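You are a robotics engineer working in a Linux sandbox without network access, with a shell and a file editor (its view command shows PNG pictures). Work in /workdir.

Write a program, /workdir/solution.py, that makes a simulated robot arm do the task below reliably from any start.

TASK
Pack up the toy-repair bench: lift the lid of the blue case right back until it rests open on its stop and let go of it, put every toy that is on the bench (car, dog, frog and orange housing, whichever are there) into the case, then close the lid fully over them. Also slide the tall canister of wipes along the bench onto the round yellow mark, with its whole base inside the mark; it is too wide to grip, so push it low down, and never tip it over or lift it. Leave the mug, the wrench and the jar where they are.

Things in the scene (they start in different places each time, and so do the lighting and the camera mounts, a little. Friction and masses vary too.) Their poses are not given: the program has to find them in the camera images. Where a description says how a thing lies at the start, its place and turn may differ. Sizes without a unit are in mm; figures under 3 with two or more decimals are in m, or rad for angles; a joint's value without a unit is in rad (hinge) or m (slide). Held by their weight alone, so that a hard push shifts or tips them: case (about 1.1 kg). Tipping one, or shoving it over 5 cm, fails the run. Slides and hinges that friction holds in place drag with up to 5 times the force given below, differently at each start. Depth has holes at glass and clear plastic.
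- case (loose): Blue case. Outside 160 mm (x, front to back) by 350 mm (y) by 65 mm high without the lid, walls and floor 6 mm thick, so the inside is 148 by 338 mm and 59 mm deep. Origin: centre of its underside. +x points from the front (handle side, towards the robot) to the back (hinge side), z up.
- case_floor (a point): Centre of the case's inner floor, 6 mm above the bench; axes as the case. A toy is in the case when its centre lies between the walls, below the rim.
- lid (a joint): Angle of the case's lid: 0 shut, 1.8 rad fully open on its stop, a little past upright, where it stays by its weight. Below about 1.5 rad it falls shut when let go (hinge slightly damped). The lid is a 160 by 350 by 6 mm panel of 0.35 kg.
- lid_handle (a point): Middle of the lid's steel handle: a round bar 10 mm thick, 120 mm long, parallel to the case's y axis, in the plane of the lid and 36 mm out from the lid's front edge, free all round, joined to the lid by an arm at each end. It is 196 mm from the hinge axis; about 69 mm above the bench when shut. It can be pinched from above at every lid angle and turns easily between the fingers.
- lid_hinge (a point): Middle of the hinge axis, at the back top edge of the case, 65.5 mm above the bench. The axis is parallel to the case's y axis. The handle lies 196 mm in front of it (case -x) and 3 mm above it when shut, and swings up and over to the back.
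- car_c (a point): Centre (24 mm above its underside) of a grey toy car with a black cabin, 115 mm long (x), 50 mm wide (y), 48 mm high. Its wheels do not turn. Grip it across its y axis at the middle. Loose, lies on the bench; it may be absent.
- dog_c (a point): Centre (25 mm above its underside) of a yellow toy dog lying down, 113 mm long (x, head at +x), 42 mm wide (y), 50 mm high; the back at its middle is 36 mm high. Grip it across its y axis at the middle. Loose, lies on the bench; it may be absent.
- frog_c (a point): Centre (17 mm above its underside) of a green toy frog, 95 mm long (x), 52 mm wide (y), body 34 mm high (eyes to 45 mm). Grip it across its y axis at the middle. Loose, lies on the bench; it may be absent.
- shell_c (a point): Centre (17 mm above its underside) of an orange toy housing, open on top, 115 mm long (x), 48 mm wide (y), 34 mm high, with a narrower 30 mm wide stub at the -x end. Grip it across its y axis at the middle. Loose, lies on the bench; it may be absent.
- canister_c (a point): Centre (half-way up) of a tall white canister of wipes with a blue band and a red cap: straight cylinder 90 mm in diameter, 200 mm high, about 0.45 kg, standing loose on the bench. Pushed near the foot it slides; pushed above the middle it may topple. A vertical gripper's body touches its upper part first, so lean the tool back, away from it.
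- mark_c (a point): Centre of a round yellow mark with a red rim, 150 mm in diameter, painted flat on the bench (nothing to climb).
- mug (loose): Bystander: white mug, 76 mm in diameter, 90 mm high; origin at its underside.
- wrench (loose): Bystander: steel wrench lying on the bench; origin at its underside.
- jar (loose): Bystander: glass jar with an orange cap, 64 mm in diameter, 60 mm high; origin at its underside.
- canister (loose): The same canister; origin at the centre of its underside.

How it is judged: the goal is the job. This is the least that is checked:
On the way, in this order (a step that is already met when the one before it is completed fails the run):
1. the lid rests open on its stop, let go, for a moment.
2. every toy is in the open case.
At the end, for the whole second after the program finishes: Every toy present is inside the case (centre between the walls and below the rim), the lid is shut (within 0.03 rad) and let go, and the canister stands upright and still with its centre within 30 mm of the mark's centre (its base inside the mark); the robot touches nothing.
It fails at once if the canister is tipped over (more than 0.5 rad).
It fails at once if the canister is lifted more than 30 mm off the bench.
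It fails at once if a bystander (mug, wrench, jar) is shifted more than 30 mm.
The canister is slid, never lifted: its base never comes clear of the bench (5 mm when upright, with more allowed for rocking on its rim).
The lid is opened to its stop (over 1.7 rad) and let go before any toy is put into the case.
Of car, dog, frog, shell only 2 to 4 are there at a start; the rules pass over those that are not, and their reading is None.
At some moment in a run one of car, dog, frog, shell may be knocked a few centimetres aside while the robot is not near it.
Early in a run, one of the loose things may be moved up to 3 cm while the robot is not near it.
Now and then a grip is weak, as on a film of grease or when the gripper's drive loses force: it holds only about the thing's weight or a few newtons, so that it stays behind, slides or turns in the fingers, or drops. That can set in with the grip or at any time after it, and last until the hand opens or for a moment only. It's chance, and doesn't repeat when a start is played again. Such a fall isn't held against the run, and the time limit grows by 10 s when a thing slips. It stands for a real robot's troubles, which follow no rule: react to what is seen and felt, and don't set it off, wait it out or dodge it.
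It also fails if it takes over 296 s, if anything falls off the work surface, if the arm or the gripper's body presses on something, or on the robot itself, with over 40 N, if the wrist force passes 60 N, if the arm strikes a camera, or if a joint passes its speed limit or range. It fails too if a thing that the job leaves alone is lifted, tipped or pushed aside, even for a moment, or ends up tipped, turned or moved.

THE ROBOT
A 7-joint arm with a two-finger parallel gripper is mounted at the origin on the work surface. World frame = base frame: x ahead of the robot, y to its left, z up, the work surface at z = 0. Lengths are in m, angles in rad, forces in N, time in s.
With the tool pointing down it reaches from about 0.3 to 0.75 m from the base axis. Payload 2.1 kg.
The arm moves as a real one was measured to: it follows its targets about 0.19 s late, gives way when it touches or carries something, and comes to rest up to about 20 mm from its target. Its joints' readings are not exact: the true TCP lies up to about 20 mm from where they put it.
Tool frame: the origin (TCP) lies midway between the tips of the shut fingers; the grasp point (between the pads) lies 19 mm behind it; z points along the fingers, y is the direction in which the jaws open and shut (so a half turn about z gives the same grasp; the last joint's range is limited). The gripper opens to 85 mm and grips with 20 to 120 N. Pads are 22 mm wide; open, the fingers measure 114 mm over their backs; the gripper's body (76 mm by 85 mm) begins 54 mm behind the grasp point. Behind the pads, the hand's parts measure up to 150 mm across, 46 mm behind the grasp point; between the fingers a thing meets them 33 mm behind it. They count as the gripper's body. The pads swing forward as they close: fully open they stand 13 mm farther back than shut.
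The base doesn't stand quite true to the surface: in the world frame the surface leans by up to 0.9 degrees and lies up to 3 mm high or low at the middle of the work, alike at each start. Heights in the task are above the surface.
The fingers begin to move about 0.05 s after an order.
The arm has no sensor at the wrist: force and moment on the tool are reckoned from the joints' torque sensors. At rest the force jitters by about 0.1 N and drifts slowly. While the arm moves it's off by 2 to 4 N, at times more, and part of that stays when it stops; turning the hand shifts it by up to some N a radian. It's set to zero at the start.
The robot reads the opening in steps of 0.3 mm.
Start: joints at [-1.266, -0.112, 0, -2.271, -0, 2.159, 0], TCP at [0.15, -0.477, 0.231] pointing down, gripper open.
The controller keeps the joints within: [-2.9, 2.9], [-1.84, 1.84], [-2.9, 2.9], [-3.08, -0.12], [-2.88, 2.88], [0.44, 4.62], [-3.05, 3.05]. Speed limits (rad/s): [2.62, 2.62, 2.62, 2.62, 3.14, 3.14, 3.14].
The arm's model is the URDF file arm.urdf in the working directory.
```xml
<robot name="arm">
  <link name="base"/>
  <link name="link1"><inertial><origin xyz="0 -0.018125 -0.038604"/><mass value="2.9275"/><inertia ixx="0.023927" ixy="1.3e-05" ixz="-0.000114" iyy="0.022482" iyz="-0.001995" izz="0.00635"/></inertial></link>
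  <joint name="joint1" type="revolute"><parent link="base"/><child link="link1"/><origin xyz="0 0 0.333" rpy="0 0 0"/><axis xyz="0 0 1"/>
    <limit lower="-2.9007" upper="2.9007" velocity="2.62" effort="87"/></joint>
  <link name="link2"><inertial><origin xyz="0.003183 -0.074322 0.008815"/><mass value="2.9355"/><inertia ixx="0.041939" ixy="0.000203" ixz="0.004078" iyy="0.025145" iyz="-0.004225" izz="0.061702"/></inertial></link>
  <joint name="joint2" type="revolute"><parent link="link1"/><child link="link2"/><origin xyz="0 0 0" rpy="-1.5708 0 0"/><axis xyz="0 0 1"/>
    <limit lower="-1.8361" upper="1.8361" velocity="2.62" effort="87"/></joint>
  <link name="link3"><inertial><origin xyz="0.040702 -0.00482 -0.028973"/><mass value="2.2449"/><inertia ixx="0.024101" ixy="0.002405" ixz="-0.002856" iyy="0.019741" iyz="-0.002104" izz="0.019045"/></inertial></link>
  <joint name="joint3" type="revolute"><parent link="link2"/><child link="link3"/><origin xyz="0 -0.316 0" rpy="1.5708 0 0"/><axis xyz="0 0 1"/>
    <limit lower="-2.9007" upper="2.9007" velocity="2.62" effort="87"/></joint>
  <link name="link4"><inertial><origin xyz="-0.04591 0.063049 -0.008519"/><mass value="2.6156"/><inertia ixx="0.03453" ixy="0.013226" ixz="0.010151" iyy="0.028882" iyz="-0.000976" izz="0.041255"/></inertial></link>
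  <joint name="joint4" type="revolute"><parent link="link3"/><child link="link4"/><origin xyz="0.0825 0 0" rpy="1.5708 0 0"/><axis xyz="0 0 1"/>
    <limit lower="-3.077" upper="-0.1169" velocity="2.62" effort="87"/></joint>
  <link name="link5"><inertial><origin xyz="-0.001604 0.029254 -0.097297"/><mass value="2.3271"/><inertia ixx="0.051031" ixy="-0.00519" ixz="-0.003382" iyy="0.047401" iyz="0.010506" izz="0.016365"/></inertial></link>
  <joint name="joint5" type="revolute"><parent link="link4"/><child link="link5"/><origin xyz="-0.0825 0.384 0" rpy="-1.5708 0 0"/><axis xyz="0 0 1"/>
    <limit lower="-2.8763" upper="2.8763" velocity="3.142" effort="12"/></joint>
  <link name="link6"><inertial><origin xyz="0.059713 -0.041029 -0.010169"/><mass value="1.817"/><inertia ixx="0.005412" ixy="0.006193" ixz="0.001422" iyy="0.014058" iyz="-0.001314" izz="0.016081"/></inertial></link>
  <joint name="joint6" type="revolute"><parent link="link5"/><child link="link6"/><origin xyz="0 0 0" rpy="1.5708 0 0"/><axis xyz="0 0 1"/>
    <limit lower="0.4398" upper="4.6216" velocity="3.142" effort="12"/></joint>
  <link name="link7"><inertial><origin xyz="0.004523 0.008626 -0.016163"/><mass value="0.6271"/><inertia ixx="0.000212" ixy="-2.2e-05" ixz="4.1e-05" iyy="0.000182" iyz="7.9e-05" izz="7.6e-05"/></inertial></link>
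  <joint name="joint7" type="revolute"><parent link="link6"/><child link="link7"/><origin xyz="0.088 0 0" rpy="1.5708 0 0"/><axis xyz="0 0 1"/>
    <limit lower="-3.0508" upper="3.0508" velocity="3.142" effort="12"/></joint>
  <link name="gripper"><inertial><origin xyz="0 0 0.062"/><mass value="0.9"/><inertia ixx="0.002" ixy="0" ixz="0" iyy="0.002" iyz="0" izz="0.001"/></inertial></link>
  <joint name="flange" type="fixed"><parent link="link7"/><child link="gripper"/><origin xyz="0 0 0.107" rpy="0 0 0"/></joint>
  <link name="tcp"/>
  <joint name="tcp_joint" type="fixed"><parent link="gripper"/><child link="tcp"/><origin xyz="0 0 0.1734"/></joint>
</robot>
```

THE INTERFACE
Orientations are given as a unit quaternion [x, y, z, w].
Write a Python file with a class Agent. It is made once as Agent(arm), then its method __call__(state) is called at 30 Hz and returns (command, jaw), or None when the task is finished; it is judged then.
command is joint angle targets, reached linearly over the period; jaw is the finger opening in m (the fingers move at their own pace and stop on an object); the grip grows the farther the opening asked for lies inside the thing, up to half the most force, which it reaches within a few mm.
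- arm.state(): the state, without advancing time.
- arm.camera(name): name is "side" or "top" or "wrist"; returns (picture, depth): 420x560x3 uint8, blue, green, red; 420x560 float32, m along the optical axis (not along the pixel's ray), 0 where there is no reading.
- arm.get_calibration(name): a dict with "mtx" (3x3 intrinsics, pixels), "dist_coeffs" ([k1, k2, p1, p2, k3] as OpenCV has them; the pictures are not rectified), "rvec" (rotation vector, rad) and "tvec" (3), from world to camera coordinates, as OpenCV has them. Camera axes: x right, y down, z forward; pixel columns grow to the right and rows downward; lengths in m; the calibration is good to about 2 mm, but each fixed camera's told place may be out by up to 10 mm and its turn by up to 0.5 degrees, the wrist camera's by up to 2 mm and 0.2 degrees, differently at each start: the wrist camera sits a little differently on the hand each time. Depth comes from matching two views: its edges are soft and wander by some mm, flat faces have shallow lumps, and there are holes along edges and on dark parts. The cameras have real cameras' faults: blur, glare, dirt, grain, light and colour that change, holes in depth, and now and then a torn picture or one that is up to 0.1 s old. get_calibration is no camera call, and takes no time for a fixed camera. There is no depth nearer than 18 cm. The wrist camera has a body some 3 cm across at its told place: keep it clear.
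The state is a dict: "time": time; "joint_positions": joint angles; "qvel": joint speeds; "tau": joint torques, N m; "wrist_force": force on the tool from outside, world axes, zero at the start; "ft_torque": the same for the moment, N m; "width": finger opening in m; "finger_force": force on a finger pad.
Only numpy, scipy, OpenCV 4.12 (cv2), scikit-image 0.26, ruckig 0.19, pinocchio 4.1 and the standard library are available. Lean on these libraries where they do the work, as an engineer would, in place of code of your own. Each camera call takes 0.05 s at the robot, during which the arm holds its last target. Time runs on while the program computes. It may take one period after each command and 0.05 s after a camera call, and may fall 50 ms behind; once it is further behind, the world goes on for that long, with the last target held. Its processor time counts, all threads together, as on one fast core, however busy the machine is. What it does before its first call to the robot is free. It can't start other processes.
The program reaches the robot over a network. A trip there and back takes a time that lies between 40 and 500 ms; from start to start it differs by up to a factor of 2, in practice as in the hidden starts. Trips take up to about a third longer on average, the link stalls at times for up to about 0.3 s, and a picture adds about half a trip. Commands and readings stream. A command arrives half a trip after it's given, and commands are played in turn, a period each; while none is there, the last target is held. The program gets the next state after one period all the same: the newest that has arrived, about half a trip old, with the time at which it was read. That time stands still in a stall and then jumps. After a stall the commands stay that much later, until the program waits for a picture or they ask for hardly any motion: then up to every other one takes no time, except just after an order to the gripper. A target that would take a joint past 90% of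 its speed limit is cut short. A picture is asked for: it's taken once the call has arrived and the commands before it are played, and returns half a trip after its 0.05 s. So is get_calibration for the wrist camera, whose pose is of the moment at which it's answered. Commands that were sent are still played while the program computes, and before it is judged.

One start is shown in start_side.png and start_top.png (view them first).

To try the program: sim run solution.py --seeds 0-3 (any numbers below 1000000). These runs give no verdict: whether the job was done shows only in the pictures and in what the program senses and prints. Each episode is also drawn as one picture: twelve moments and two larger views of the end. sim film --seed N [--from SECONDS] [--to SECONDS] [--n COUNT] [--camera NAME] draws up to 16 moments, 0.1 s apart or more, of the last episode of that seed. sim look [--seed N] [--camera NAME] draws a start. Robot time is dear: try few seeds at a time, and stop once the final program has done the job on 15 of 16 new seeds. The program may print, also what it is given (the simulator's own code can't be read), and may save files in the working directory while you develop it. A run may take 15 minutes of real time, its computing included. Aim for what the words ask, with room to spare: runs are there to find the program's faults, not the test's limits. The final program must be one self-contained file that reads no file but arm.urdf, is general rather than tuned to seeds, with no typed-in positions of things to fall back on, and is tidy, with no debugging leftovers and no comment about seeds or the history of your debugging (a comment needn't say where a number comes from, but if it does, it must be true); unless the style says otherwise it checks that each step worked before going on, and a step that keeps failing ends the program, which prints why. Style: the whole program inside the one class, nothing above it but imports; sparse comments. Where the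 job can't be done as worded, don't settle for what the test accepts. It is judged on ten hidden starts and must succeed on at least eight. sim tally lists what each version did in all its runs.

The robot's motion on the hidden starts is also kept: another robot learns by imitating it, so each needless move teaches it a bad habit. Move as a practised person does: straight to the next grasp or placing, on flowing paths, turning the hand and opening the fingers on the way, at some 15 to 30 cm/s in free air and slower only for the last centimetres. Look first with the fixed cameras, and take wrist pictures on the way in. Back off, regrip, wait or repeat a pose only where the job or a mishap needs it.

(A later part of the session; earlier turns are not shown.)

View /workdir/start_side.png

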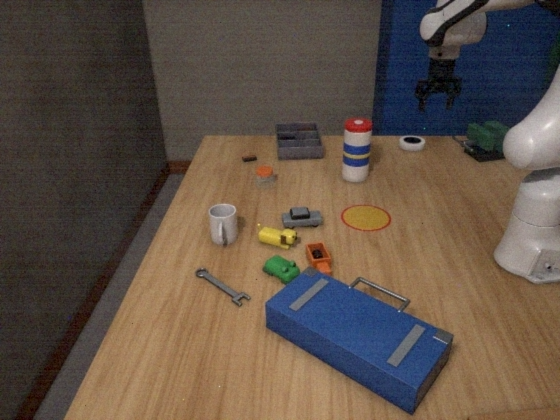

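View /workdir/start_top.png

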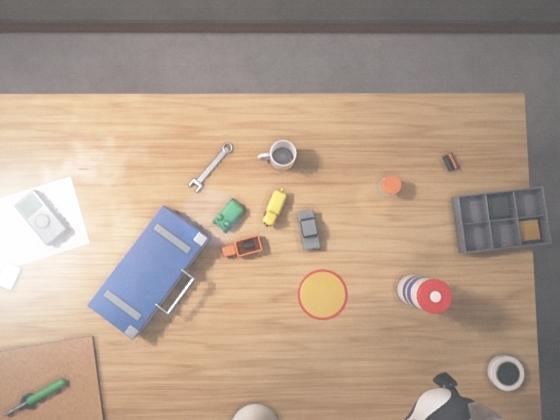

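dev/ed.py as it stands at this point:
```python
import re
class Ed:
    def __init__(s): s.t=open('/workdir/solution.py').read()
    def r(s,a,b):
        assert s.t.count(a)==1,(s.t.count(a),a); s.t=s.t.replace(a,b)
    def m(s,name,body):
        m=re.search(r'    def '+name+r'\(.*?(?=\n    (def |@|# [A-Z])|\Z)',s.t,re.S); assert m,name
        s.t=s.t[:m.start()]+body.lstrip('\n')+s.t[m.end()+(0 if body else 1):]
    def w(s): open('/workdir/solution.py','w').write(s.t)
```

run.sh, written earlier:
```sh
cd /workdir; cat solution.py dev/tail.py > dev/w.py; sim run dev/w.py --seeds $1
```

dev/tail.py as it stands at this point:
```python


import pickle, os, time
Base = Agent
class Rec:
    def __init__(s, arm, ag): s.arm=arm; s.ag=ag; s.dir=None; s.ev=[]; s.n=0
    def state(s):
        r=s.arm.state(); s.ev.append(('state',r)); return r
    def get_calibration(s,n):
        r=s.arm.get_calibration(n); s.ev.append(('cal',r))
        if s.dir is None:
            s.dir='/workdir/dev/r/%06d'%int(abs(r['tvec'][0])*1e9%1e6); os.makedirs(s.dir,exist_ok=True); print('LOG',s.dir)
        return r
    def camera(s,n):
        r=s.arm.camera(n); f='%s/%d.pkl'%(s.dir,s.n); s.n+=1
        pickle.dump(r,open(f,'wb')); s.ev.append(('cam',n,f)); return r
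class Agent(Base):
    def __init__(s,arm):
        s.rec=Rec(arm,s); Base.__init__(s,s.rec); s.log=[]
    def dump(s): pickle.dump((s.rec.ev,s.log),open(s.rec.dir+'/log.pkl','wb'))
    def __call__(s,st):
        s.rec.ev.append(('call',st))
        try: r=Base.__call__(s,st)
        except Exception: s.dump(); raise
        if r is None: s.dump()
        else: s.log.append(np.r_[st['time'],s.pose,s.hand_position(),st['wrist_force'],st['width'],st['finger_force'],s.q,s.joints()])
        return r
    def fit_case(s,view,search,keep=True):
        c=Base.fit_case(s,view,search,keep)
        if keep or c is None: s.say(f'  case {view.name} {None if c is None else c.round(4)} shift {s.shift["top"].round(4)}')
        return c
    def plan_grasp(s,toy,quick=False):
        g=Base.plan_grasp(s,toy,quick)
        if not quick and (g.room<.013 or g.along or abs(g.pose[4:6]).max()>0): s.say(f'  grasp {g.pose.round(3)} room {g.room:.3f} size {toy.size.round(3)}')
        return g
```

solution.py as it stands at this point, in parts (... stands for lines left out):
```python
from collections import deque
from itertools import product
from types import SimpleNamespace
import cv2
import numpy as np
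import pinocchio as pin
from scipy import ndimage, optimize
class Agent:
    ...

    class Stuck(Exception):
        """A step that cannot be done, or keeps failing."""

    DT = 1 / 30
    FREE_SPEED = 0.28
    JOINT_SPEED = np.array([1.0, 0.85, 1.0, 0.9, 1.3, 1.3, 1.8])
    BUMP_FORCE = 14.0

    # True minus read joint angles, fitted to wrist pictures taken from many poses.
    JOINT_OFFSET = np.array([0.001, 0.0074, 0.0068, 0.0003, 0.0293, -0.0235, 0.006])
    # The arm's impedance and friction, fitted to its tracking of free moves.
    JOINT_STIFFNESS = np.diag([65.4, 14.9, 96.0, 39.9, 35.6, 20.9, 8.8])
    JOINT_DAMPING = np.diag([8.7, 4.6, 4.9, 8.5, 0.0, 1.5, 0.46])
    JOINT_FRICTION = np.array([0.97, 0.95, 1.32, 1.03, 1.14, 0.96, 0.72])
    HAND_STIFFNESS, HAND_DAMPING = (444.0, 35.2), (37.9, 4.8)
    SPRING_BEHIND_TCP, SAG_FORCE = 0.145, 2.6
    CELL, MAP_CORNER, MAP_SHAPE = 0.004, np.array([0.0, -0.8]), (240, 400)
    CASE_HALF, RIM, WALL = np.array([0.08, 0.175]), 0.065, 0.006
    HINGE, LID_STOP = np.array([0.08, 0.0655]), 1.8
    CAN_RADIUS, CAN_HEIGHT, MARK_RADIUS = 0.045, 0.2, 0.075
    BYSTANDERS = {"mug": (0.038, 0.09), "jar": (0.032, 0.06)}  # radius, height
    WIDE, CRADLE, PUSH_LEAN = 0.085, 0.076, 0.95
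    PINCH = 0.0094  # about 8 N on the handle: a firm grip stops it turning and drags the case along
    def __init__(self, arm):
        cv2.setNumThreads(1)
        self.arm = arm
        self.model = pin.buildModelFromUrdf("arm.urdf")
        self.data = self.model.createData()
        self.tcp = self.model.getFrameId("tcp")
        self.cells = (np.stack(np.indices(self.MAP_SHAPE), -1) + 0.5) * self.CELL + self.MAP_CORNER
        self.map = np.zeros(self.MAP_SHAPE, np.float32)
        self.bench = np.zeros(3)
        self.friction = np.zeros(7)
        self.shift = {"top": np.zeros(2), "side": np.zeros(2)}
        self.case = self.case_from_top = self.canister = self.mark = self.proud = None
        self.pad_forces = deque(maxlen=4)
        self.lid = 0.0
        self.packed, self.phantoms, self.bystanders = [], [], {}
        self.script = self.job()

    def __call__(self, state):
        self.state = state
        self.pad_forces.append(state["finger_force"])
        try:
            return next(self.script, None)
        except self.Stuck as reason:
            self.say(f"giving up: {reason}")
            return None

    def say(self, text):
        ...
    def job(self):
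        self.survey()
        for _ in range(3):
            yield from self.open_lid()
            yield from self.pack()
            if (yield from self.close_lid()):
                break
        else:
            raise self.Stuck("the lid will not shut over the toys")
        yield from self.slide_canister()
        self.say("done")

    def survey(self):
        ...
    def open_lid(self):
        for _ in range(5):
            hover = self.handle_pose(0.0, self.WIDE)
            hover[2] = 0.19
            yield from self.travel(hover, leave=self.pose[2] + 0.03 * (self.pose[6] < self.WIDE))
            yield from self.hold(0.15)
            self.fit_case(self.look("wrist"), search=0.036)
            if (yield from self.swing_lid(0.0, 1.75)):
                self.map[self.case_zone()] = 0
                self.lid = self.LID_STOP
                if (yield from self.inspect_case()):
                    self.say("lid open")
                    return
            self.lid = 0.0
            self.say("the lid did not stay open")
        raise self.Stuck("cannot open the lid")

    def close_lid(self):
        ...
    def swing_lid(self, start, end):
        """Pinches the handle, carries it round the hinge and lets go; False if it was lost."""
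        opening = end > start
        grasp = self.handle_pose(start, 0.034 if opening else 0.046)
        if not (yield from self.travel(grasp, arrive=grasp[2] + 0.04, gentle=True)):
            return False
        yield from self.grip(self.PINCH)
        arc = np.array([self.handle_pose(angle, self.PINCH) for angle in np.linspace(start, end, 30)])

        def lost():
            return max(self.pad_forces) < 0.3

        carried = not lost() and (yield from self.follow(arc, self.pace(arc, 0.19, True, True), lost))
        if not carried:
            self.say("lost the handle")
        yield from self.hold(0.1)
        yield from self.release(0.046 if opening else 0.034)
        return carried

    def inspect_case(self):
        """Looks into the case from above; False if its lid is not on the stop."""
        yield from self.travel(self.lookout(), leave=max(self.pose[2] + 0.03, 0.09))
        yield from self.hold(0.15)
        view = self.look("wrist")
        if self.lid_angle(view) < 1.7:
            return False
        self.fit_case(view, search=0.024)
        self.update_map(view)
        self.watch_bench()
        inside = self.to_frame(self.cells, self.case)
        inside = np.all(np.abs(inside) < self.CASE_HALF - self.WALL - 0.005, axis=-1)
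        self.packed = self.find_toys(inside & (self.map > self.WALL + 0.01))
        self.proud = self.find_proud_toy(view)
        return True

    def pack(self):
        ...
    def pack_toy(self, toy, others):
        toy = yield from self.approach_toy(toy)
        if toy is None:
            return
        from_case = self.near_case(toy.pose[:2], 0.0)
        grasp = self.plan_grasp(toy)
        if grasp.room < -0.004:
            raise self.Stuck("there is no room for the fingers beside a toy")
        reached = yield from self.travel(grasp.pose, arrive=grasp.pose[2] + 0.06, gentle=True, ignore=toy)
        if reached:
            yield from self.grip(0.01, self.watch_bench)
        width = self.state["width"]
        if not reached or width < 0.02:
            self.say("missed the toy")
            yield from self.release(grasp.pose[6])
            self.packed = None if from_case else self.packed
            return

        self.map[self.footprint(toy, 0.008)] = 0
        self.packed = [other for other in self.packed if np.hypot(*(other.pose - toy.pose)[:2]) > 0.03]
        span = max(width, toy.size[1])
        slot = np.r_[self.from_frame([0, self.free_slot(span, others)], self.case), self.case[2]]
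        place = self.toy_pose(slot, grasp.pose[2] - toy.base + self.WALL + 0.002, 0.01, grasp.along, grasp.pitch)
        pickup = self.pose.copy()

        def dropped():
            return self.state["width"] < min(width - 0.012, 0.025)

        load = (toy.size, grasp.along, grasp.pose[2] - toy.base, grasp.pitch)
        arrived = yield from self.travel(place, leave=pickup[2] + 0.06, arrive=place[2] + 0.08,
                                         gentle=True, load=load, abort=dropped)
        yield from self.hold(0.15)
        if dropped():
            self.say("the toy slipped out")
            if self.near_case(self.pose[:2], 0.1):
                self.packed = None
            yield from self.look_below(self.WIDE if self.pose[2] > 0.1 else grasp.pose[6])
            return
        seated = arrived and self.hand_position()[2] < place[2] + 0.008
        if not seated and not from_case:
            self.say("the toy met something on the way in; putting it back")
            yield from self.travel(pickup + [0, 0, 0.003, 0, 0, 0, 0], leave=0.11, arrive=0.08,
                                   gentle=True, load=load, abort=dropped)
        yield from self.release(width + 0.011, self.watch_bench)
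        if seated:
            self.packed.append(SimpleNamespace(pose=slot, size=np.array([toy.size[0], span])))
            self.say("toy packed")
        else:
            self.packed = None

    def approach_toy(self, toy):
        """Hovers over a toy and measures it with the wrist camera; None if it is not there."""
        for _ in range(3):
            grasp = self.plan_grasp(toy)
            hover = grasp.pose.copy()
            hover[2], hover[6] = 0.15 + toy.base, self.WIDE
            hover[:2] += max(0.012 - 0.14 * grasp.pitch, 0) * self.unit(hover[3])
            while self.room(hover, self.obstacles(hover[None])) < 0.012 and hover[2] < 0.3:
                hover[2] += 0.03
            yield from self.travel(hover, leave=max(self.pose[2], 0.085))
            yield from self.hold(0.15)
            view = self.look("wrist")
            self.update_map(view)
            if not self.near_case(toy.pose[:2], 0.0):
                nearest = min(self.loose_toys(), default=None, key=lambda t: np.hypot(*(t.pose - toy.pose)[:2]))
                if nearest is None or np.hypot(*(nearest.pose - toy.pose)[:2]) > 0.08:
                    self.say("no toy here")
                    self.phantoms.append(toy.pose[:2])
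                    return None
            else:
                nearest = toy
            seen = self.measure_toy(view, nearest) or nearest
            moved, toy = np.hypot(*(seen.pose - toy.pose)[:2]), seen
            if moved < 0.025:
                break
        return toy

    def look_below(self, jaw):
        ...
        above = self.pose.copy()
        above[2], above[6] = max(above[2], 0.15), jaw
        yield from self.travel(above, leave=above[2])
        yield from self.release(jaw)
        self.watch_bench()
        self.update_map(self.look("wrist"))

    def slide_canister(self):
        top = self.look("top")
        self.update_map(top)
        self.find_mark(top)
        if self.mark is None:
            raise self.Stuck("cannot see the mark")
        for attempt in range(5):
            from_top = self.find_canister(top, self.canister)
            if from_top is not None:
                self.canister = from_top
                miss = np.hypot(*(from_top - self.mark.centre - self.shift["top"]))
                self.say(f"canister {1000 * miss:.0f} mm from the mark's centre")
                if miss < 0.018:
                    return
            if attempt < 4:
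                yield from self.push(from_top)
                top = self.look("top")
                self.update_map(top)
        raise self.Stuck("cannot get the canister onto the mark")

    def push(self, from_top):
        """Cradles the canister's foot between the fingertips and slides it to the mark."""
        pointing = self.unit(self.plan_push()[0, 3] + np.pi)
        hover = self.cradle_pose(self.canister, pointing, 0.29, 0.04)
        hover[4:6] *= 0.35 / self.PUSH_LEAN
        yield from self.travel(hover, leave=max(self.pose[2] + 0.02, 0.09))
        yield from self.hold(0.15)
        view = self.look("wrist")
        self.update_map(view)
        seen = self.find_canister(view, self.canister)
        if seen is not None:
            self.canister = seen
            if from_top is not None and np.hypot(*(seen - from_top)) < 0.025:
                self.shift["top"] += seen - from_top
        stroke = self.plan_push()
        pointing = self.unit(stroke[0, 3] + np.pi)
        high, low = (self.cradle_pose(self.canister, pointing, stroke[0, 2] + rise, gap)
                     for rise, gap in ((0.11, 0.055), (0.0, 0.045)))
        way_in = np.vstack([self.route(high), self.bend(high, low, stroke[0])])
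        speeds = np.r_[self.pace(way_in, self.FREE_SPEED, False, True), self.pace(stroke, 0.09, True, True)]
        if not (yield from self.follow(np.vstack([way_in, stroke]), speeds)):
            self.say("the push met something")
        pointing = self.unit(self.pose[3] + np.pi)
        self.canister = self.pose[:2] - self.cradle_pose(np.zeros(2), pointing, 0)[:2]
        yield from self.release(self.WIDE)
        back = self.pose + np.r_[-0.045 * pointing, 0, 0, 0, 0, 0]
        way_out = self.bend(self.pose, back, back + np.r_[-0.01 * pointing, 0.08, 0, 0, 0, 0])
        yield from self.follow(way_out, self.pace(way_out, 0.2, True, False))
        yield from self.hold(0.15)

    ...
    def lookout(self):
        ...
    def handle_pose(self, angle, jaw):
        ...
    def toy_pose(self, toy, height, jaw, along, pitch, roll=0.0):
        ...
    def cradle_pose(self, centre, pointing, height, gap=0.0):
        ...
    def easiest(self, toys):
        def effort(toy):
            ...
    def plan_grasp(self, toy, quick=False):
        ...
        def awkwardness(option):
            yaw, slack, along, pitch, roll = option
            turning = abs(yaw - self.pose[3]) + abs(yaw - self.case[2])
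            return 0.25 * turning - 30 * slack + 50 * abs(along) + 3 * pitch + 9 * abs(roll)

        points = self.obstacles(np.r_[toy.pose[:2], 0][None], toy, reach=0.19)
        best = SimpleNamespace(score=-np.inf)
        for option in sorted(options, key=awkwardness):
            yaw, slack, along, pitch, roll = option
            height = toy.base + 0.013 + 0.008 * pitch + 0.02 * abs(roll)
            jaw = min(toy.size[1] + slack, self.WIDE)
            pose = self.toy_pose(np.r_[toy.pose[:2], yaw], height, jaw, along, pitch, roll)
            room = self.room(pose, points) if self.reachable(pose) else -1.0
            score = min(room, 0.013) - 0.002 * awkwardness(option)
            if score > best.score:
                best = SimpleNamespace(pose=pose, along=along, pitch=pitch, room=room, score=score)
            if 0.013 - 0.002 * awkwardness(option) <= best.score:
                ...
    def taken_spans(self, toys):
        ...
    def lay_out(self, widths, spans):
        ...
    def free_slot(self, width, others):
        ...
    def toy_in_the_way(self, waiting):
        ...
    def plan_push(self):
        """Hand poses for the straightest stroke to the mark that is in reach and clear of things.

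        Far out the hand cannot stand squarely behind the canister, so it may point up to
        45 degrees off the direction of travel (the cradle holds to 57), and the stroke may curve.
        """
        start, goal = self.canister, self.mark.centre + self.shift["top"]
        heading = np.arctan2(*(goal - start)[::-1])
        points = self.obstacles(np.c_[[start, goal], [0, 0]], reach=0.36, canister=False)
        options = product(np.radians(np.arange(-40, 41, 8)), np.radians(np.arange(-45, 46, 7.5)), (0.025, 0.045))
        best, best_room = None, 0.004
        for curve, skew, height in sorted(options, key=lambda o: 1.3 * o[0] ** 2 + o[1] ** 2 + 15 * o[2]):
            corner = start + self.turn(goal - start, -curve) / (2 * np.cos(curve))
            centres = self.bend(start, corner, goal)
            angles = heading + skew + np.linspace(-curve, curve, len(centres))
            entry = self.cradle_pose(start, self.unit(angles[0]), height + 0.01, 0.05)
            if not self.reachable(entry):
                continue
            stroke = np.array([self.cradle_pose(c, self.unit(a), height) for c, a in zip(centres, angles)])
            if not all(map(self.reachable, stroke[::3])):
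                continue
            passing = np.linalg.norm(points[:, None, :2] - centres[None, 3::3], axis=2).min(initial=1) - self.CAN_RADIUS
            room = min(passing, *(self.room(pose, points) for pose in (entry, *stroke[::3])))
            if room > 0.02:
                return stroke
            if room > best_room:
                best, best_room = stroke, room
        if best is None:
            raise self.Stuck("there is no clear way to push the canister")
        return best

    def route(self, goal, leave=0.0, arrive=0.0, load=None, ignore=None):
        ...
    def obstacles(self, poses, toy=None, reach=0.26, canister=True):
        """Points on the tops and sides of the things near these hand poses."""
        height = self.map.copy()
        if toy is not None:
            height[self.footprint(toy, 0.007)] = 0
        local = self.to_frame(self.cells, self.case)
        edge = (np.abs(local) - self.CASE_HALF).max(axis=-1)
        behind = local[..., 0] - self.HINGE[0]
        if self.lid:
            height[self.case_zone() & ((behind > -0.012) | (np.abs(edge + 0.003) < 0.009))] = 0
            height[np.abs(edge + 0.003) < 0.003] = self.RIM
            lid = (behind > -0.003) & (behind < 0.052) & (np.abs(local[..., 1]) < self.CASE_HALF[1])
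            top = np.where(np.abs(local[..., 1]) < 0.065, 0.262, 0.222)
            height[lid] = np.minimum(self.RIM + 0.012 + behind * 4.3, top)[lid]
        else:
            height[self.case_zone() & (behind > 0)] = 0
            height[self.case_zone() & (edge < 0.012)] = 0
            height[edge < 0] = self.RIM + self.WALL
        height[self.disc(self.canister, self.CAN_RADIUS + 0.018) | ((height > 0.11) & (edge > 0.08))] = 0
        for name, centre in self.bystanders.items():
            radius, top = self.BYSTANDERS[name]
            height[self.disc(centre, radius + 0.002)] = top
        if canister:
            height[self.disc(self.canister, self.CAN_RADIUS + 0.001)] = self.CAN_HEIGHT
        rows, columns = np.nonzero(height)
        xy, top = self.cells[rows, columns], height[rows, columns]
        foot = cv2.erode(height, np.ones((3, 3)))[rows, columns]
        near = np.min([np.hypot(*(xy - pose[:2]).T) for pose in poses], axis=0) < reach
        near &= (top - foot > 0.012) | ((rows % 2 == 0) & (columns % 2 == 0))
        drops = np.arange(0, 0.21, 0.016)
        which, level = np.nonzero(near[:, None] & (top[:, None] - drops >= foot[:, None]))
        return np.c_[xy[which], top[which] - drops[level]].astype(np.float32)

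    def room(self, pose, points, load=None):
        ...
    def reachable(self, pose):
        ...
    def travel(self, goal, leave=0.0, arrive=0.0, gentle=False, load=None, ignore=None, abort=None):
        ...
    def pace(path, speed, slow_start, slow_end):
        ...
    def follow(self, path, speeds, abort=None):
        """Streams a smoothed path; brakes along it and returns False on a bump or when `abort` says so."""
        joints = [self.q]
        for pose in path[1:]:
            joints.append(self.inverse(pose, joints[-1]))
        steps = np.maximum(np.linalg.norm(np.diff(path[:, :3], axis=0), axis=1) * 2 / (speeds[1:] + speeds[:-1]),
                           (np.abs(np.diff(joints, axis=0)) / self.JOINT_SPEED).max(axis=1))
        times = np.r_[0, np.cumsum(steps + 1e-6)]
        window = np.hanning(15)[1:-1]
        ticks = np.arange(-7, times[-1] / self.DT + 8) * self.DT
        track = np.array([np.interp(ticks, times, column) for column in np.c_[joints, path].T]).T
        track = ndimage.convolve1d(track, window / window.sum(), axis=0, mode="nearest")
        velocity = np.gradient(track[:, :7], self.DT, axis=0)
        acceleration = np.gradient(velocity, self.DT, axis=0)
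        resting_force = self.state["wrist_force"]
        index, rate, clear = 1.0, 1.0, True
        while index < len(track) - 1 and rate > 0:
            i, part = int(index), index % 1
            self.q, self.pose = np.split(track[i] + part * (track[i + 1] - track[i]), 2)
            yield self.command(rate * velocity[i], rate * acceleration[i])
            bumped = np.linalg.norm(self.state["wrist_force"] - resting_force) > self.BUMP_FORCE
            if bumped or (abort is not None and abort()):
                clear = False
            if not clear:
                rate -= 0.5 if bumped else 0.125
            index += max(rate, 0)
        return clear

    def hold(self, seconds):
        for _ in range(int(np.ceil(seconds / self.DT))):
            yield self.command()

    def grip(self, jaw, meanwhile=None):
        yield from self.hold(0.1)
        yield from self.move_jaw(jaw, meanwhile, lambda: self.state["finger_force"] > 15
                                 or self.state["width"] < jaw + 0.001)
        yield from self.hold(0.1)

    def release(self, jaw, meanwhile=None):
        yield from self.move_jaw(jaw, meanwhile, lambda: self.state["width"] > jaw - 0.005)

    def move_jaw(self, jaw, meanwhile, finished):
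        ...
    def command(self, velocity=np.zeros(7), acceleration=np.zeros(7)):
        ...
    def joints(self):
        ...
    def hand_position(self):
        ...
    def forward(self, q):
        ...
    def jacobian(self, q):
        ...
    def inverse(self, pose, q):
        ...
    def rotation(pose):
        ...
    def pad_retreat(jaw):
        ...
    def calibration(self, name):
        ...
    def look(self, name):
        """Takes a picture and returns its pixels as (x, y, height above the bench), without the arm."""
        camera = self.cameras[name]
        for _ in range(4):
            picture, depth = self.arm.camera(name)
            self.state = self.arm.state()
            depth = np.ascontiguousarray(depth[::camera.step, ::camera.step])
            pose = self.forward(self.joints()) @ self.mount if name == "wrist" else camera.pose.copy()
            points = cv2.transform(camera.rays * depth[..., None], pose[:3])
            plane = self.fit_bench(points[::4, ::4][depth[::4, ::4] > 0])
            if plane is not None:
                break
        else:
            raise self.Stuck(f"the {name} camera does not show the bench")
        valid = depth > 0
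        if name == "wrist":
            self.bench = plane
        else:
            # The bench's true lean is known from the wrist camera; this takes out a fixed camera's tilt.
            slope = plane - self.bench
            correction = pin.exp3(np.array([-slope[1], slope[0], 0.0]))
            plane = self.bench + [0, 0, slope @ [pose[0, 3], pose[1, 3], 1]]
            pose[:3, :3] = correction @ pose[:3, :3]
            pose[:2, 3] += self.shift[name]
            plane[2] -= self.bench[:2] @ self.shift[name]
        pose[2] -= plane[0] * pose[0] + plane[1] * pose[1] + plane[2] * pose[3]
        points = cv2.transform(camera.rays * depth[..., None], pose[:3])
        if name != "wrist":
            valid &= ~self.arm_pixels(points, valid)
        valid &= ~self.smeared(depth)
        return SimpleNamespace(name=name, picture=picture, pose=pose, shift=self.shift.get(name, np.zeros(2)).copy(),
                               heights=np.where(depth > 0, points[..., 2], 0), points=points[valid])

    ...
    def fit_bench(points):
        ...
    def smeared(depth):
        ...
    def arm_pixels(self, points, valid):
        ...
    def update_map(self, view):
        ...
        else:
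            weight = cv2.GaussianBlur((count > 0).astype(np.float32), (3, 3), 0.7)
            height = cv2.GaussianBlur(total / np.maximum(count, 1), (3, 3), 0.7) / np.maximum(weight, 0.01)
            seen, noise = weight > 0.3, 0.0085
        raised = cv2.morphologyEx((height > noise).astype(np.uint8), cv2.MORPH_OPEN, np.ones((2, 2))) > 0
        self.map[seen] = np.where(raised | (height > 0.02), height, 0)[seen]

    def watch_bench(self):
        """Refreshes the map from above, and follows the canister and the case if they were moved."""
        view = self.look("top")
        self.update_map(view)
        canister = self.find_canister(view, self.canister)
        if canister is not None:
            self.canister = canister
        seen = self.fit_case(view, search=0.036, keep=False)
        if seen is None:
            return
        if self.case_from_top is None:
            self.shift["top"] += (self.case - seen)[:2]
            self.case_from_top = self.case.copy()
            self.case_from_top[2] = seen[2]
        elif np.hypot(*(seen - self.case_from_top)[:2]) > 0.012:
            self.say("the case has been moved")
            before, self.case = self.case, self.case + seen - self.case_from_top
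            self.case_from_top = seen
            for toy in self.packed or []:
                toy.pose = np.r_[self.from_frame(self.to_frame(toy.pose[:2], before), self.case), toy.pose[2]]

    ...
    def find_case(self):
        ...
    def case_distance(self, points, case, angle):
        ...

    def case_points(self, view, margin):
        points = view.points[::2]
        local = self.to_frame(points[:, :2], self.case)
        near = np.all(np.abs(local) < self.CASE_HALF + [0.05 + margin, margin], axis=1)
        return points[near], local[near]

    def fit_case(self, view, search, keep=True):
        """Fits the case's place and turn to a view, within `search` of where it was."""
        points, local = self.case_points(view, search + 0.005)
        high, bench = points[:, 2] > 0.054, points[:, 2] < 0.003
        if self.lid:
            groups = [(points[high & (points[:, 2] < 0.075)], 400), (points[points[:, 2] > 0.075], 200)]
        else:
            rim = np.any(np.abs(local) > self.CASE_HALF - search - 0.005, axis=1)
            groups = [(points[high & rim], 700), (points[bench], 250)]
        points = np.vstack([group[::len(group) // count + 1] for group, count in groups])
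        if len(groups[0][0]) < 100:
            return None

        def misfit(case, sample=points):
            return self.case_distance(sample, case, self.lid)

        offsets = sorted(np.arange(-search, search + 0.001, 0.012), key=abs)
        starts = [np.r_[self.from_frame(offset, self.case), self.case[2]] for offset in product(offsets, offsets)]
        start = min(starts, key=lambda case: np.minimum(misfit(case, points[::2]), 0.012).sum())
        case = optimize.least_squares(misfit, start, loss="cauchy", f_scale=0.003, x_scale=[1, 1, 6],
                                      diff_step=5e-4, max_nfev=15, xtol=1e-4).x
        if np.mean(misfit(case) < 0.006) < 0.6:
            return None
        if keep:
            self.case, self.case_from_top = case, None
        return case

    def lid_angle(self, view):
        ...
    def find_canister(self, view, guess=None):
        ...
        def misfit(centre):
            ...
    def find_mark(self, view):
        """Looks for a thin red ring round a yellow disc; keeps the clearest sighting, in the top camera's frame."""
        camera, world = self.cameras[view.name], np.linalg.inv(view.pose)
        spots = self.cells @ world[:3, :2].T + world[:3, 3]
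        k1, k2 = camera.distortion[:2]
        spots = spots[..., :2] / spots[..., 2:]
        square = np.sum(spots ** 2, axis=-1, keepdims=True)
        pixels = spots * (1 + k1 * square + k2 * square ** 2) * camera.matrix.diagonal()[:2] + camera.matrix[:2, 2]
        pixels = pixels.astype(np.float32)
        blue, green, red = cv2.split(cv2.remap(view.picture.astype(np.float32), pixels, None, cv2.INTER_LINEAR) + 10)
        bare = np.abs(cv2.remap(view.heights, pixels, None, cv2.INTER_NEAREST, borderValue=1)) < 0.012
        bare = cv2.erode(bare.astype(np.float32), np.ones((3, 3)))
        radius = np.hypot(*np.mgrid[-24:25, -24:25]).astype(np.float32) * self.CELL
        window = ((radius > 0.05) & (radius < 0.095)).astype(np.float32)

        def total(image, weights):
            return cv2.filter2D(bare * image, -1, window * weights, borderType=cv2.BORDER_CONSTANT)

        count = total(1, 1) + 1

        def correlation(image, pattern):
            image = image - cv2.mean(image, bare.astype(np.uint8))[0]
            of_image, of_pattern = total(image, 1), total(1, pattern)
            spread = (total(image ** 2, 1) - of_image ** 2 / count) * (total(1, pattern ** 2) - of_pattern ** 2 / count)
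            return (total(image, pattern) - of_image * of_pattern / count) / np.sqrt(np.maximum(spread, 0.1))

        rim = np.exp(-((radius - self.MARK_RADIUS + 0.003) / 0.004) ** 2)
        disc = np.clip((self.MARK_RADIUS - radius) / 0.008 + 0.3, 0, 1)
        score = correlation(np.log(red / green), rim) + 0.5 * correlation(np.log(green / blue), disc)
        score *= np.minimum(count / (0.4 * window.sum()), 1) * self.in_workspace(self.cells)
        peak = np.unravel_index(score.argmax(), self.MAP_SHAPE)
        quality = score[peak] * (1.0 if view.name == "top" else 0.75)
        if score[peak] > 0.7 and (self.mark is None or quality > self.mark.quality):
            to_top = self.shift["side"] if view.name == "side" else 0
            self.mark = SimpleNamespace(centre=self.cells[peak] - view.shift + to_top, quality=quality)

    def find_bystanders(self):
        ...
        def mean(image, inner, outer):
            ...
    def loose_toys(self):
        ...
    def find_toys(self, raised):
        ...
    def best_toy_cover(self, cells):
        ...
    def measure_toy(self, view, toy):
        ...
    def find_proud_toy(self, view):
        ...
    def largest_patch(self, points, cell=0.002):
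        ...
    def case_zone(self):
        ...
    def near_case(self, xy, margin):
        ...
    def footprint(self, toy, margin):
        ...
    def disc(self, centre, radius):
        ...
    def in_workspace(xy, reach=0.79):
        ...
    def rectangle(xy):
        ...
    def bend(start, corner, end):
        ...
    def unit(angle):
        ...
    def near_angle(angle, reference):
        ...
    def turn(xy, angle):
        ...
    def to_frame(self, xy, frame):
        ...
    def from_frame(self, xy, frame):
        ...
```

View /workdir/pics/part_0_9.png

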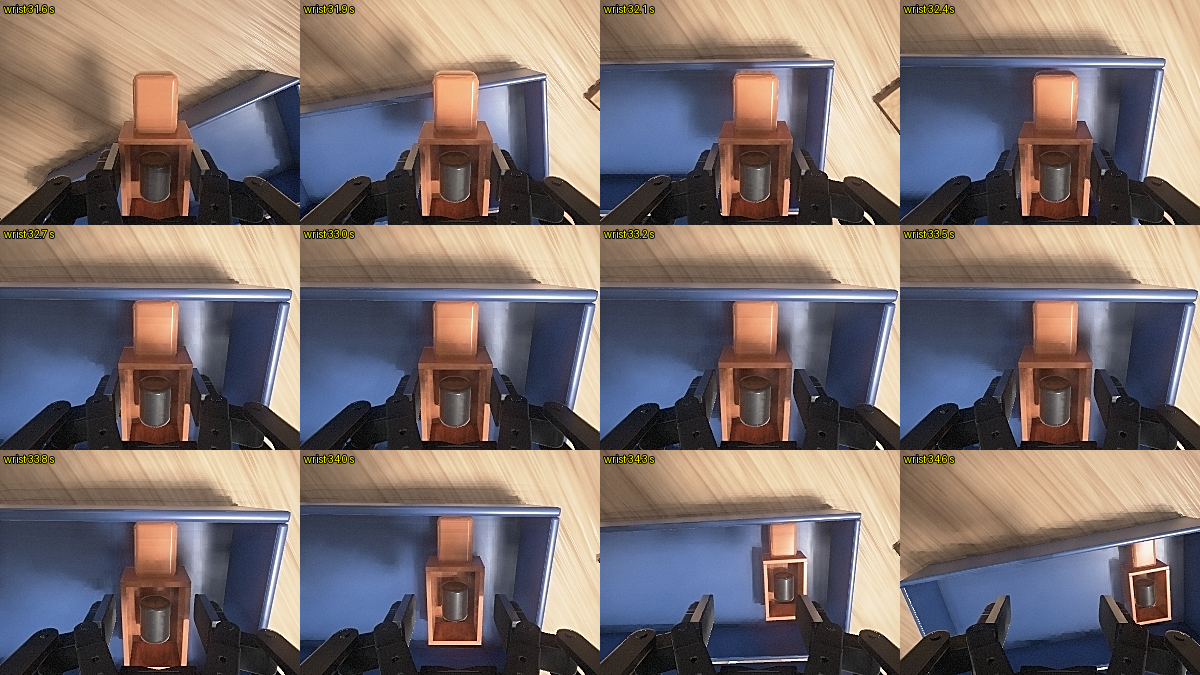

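```bash
cd /workdir/dev; python3 - <<'E'
from ed import *
e=Ed()
e.m('watch_bench','''
    def watch_bench(self):
        """Refreshes the map and the canister's place from above."""
        self.from_above = self.look("top")
        self.update_map(self.from_above)
        canister = self.find_canister(self.from_above, self.canister)
        if canister is not None:
            self.canister = canister

    def register(self, by_wrist, from_above, weight):
        """Brings the top camera into line with the wrist camera, unless the thing has been moved."""
        if np.hypot(*(by_wrist - from_above)[:2]) < 0.022:
            self.shift["top"] = self.shift["top"] + weight * (by_wrist - from_above)[:2]
''')
e.r("self.case = self.case_from_top = self.canister","self.case = self.from_above = self.canister")
e.r('''        if keep:
            self.case, self.case_from_top = case, None
        return case''','''        return case''')
e.r("def fit_case(self, view, search, keep=True):","def fit_case(self, view, search):")
e.r('''"""Fits the case's place and turn to a view, within `search` of where it was."""''','''"""The case's place and turn in a view, within `search` of where it was; None if it does not fit."""''')
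e.r('''        for _ in range(5):
            hover = self.handle_pose(0.0, self.WIDE)
            hover[2] = 0.19
            yield from self.travel(hover, leave=self.pose[2] + 0.03 * (self.pose[6] < self.WIDE))
            yield from self.hold(0.15)
            self.fit_case(self.look("wrist"), search=0.036)
''','''        for attempt in range(5):
            hover = self.handle_pose(0.0, self.WIDE)
            hover[2] = 0.19
            yield from self.travel(hover, leave=self.pose[2] + 0.03 * (self.pose[6] < self.WIDE))
            yield from self.hold(0.15)
            case = self.fit_case(self.look("wrist"), search=0.036)
            if case is None:
                self.say("the shut case is not where it was")
                continue
            self.register(case, self.case, 0.6 * (attempt == 0))
            self.case = case
''')
e.r('''        if self.lid_angle(view) < 1.7:
            return False
        self.fit_case(view, search=0.024)
        self.update_map(view)
''','''        case = self.fit_case(view, search=0.036)
        if case is not None:
            self.case = case
        if self.lid_angle(view) < 1.7:
            return False
        self.update_map(view)
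''')
e.r('''        arc = np.array([self.handle_pose(angle, self.PINCH) for angle in np.linspace(start, end, 30)])
''','''        arc = np.array([self.handle_pose(angle, self.PINCH) for angle in np.linspace(start, end, 30)])
        if opening:
            # Under the lid's weight the turning bar rolls a little towards the fingertips.
            arc[:, 2] += np.minimum(np.linspace(0, 0.01, len(arc)), 0.005)
''')
e.r("self.register(case","self.register(case")
e.r('''            moved, toy = np.hypot(*(seen.pose - toy.pose)[:2]), seen
''','''            self.register(seen.pose, toy.pose, 0.5 * (attempt == 0 and seen.base == 0))
            moved, toy = np.hypot(*(seen.pose - toy.pose)[:2]), seen
''')
e.r('''        for _ in range(3):
            grasp = self.plan_grasp(toy)''','''        for attempt in range(3):
            grasp = self.plan_grasp(toy)''')
e.r('''        slot = np.r_[self.from_frame([0, self.free_slot(span, others)], self.case), self.case[2]]
        place = self.toy_pose(slot, grasp.pose[2] - toy.base + self.WALL + 0.002, 0.01, grasp.along, grasp.pitch)
        pickup = self.pose.copy()
''','''        knocked = None if from_case else self.spans_after_knock()
        across = self.free_slot(span, others, knocked or self.taken_spans(self.packed))
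        if across is None:
            self.say("there is no free place in the case")
            yield from self.release(grasp.pose[6])
            self.packed = None
            return
        slot = np.r_[self.from_frame([0, across], self.case), self.case[2]]
        place = self.toy_pose(slot, grasp.pose[2] - toy.base + self.WALL + 0.002, 0.01, grasp.along, grasp.pitch)
        pickup = self.pose.copy()
''')
e.r('''            self.say("toy packed")
        else:
            self.packed = None
''','''            self.say("toy packed")
        if knocked or not seated:
            self.packed = None
''')
e.m('free_slot','''
    def free_slot(self, width, others, spans):
        places = (self.lay_out([width] + [0.05] * count, spans) for count in range(others, -1, -1))
        return next((place for place in places if place is not None), None)

    def spans_after_knock(self):
        """The taken stretches of the case as seen from above, if something lies where nothing was put."""
        points, local = self.case_points(self.from_above, 0.0)
        strip = (np.abs(local[:, 0] - 0.008) < 0.035) & (np.abs(local[:, 1]) < 0.14)
        edges = np.arange(-0.14, 0.141, 0.005)
        count = np.histogram(local[strip, 1], edges)[0]
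        taken = np.histogram(local[strip & (points[:, 2] > 0.018), 1], edges)[0] > np.maximum(0.3 * count, 4)
        known = np.zeros(len(taken), bool)
        for low, high in self.taken_spans(self.packed):
            known |= (edges[1:] > low - 0.004) & (edges[:-1] < high + 0.004)
        if not self.packed or np.sum(taken & ~known) < 2:
            return None
        self.say("a toy in the case has been knocked aside")
        taken = ndimage.binary_closing(np.pad(taken | known & (count < 8), 3), np.ones(4))[3:-3]
        return [(edges[run.start], edges[run.stop]) for run, in ndimage.find_objects(ndimage.label(taken)[0])]
''')
e.r("return 0.25 * turning - 30 * slack","return 0.25 * turning + 0.05 * abs(yaw - bearing) - 30 * slack")
# force filtering
e.r('''        self.pad_forces.append(state["finger_force"])
''','''        self.recent.append(state)
''')
e.r("self.pad_forces = deque(maxlen=4)","self.recent = deque(maxlen=4)")
e.r("max(self.pad_forces) < 0.3",'max(state["finger_force"] for state in self.recent) < 0.3')
e.r('resting_force = self.state["wrist_force"]','resting_force = self.force()')
e.r('np.linalg.norm(self.state["wrist_force"] - resting_force)','np.linalg.norm(self.force() - resting_force)')
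e.r('''    def hold(self''','''    def force(self):
        """The force on the hand, without the spikes that the fingers cause."""
        return np.median([state["wrist_force"] for state in self.recent], axis=0)

    def hold(self''')
e.r("BUMP_FORCE = 14.0","BUMP_FORCE = 11.0")
e.m('grip','''
    def grip(self, jaw, meanwhile=None):
        yield from self.move_jaw(jaw, meanwhile, lambda: self.state["width"] < jaw + 0.001
                                 or min(state["finger_force"] for state in list(self.recent)[-2:]) > 8)
''')
# canister
a=e.t.index("    def slide_canister");b=e.t.index("        stroke = self.plan_push()\n")
e.t=e.t[:a]+'''    def slide_canister(self):
        self.watch_bench()
        self.find_mark(self.from_above)
        if self.mark is None:
            raise self.Stuck("cannot see the mark")
        for _ in range(4):
            if np.hypot(*(self.canister - self.mark_centre())) > 0.016:
                yield from self.push()
            self.watch_bench()
            seen = self.find_canister(self.from_above, self.canister)
            if seen is None:
                seen = self.find_canister(self.look("wrist"), self.canister)
            if seen is None:
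                raise self.Stuck("cannot see the canister standing")
            self.canister, miss = seen, np.hypot(*(seen - self.mark_centre()))
            self.say(f"canister {1000 * miss:.0f} mm from the mark's centre")
            if miss <= 0.016:
                return
        raise self.Stuck("cannot get the canister onto the mark")

    def mark_centre(self):
        return self.mark.centre + self.shift["top"]

    def push(self):
        """Cradles the canister's foot between the fingertips and slides it to the mark."""
        pointing = self.unit(self.plan_push()[0, 3] + np.pi)
        hover = self.cradle_pose(self.canister, pointing, 0.29, 0.04)
        hover[4:6] *= 0.35 / self.PUSH_LEAN
        yield from self.travel(hover, leave=max(self.pose[2] + 0.02, 0.09))
        yield from self.hold(0.15)
        view = self.look("wrist")
        self.update_map(view)
        seen = self.find_canister(view, self.canister)
        if seen is not None:
            self.register(seen, self.canister, 1.0)
            self.canister = seen
        self.find_mark(view)
'''+e.t[b:]
e.r('start, goal = self.canister, self.mark.centre + self.shift["top"]','start, goal = self.canister, self.mark_centre()')
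e.r("self.disc(self.canister, self.CAN_RADIUS + 0.018)","self.disc(self.canister, self.CAN_RADIUS + (0.016 if canister else 0.04))")
e.r('''        quality = score[peak] * (1.0 if view.name == "top" else 0.75)''','''        quality = score[peak] * {"side": 0.75, "top": 1.0, "wrist": 1.2}[view.name]''')
e.r('''            to_top = self.shift["side"] if view.name == "side" else 0
            self.mark = SimpleNamespace(centre=self.cells[peak] - view.shift + to_top, quality=quality)''','''            to_top = self.shift["side"] if view.name == "side" else -self.shift["top"]
            self.mark = SimpleNamespace(centre=self.cells[peak] + to_top, quality=quality)''')
e.r('''pose=pose, shift=self.shift.get(name, np.zeros(2)).copy(),
                               heights''','''pose=pose,
                               heights''')
e.r("cv2.remap(view.heights, pixels, None","cv2.remap(view.heights, pixels / camera.step, None")
e.r("heights=np.where(depth > 0, points[..., 2], 0)",'heights=np.where(depth > 0, points[..., 2], name == "wrist").astype(np.float32),\n                              ')
e.r('''                               , points=points''','''                               points=points''') if 0 else None
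e.t=e.t.replace(',\n                              , points=points[valid])',',\n                               points=points[valid])')
e.w()
s=open('tail.py').read()
a=s.index("    def fit_case");b=s.index("    def plan_grasp")
s=s[:a]+'''    def fit_case(s,view,search):
        c=Base.fit_case(s,view,search)
        s.say(f'  case {None if c is None else (s.to_frame(c[:2],s.case)*1000).round(1)} {None if c is None else round(c[2]-s.case[2],3)}')
        return c
    def register(s,a,b,w):
        s.say(f'  reg {((a-b)[:2]*1000).round()} shift {(s.shift["top"]*1000).round()}'); Base.register(s,a,b,w)
'''+s[b:]
open('tail.py','w').write(s)
E
bash run.sh 0,1,2
```

```text
seed 0: ran (29.24 s, 0.93 s of it while the program computed)
  peaks (forces smoothed over 0.04 s; joint_speed as a share of its limit): {'wrist_N': 11.09, 'joint_speed': 0.59}
  printed:
    LOG /workdir/dev/r/545516
      0.4 s  3 toys on the bench
      4.0 s    case [-2.  -0.3] 0.003
      4.0 s    reg [-1. -2.] shift [0. 0.]
     10.6 s    case [0.1 1. ] 0.008
     10.8 s  lid open
     12.8 s    reg [-40. -27.] shift [-1. -1.]
     13.9 s    reg [-1. -0.] shift [-1. -1.]
     19.0 s  toy packed
     22.1 s    reg [-7.  7.] shift [-1. -1.]
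     27.6 s  toy packed
     27.6 s    grasp [ 0.635  0.33   0.225 -0.82  -0.102 -0.096  0.059] room 0.008 size [0.119 0.031]
     27.6 s  giving up: there is no clear way for the hand
seed 1: ran (54.65 s, 1.23 s of it while the program computed)
  peaks (forces smoothed over 0.04 s; joint_speed as a share of its limit): {'wrist_N': 11.09, 'joint_speed': 0.59}
  printed:
    LOG /workdir/dev/r/565895
      0.5 s  2 toys on the bench
      3.8 s    case [ -0.5 -14.2] -0.001
      3.8 s    reg [12. -8.] shift [0. 0.]
     10.4 s    case [-1.5  1.1] 0.012
     10.6 s  lid open
     12.2 s    reg [-20. -21.] shift [ 7. -5.]
     13.2 s    reg [-0. -0.] shift [ 7. -5.]
     17.7 s  toy packed
     17.7 s    grasp [ 0.586 -0.316  0.016  0.464  0.063 -0.125  0.083] room 0.013 size [0.116 0.055]
     21.1 s    reg [-8. -2.] shift [ 7. -5.]
     21.1 s    grasp [ 0.576 -0.318  0.015 -2.674 -0.179 -0.09   0.078] room 0.013 size [0.118 0.05 ]
     28.4 s  toy packed
     30.2 s    case [-0.2 -0.2] -0.001
     30.4 s  2 toys in the case
     35.8 s  lid down, at 0.000 rad
     39.6 s    reg [-15. -13.] shift [ 3. -6.]
     46.9 s  canister 19 mm from the mark's centre
     49.3 s    reg [14. 10.] shift [-12. -18.]
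     53.3 s  canister 8 mm from the mark's centre
     53.3 s  done
seed 2: ran (58.15 s, 2.58 s of it while the program computed)
  peaks (forces smoothed over 0.04 s; joint_speed as a share of its limit): {'wrist_N': 11.1, 'joint_speed': 0.59}
  printed:
    LOG /workdir/dev/r/428450
      0.7 s  4 toys on the bench
      4.4 s    case [-1.1 -3.7] -0.009
      4.4 s    reg [ 2. -3.] shift [0. 0.]
     11.1 s    case [-1.3  2.9] 0.004
     11.3 s  lid open
     13.5 s    reg [-29. -13.] shift [ 1. -2.]
     14.5 s    reg [2. 0.] shift [ 1. -2.]
     19.8 s  toy packed
     22.9 s    reg [-2.  9.] shift [ 1. -2.]
     28.1 s  toy packed
     31.5 s    reg [-9.  0.] shift [0. 2.]
     33.3 s  a toy in the case has been knocked aside
     37.1 s  toy packed
     39.2 s    case [-0.6  0.2] -0.0
     39.4 s    grasp [0.526 0.22  0.019 0.405 0.    0.    0.085] room -0.004 size [0.123 0.059]
     41.0 s    reg [14.  2.] shift [-5.  2.]
     41.0 s    grasp [ 0.539  0.223  0.022  0.781 -0.099  0.099  0.068] room 0.004 size [0.089 0.052]
     44.9 s  toy packed
     44.9 s    grasp [ 0.474 -0.169  0.013  1.989  0.     0.     0.078] room 0.013 size [0.126 0.05 ]
     47.8 s    reg [-33. -35.] shift [-5.  2.]
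     47.8 s    grasp [ 0.442 -0.207  0.016 -1.051  0.199 -0.347  0.073] room -0.001 size [0.125 0.045]
     50.7 s    reg [ 5. -3.] shift [-5.  2.]
     50.7 s    grasp [ 0.447 -0.211  0.016 -1.072  0.191 -0.351  0.071] room -0.003 size [0.112 0.043]
     56.5 s  toy packed
     56.5 s    grasp [ 0.56   0.428  0.192 -0.785 -0.099 -0.099  0.059] room -0.003 size [0.119 0.031]
     56.5 s  giving up: there is no clear way for the hand
seed 0 drawn, picture: /workdir/pics/film_20_0.png
seed 1 drawn, picture: /workdir/pics/film_20_1.png
seed 2 drawn, picture: /workdir/pics/film_20_2.png
3 run
```

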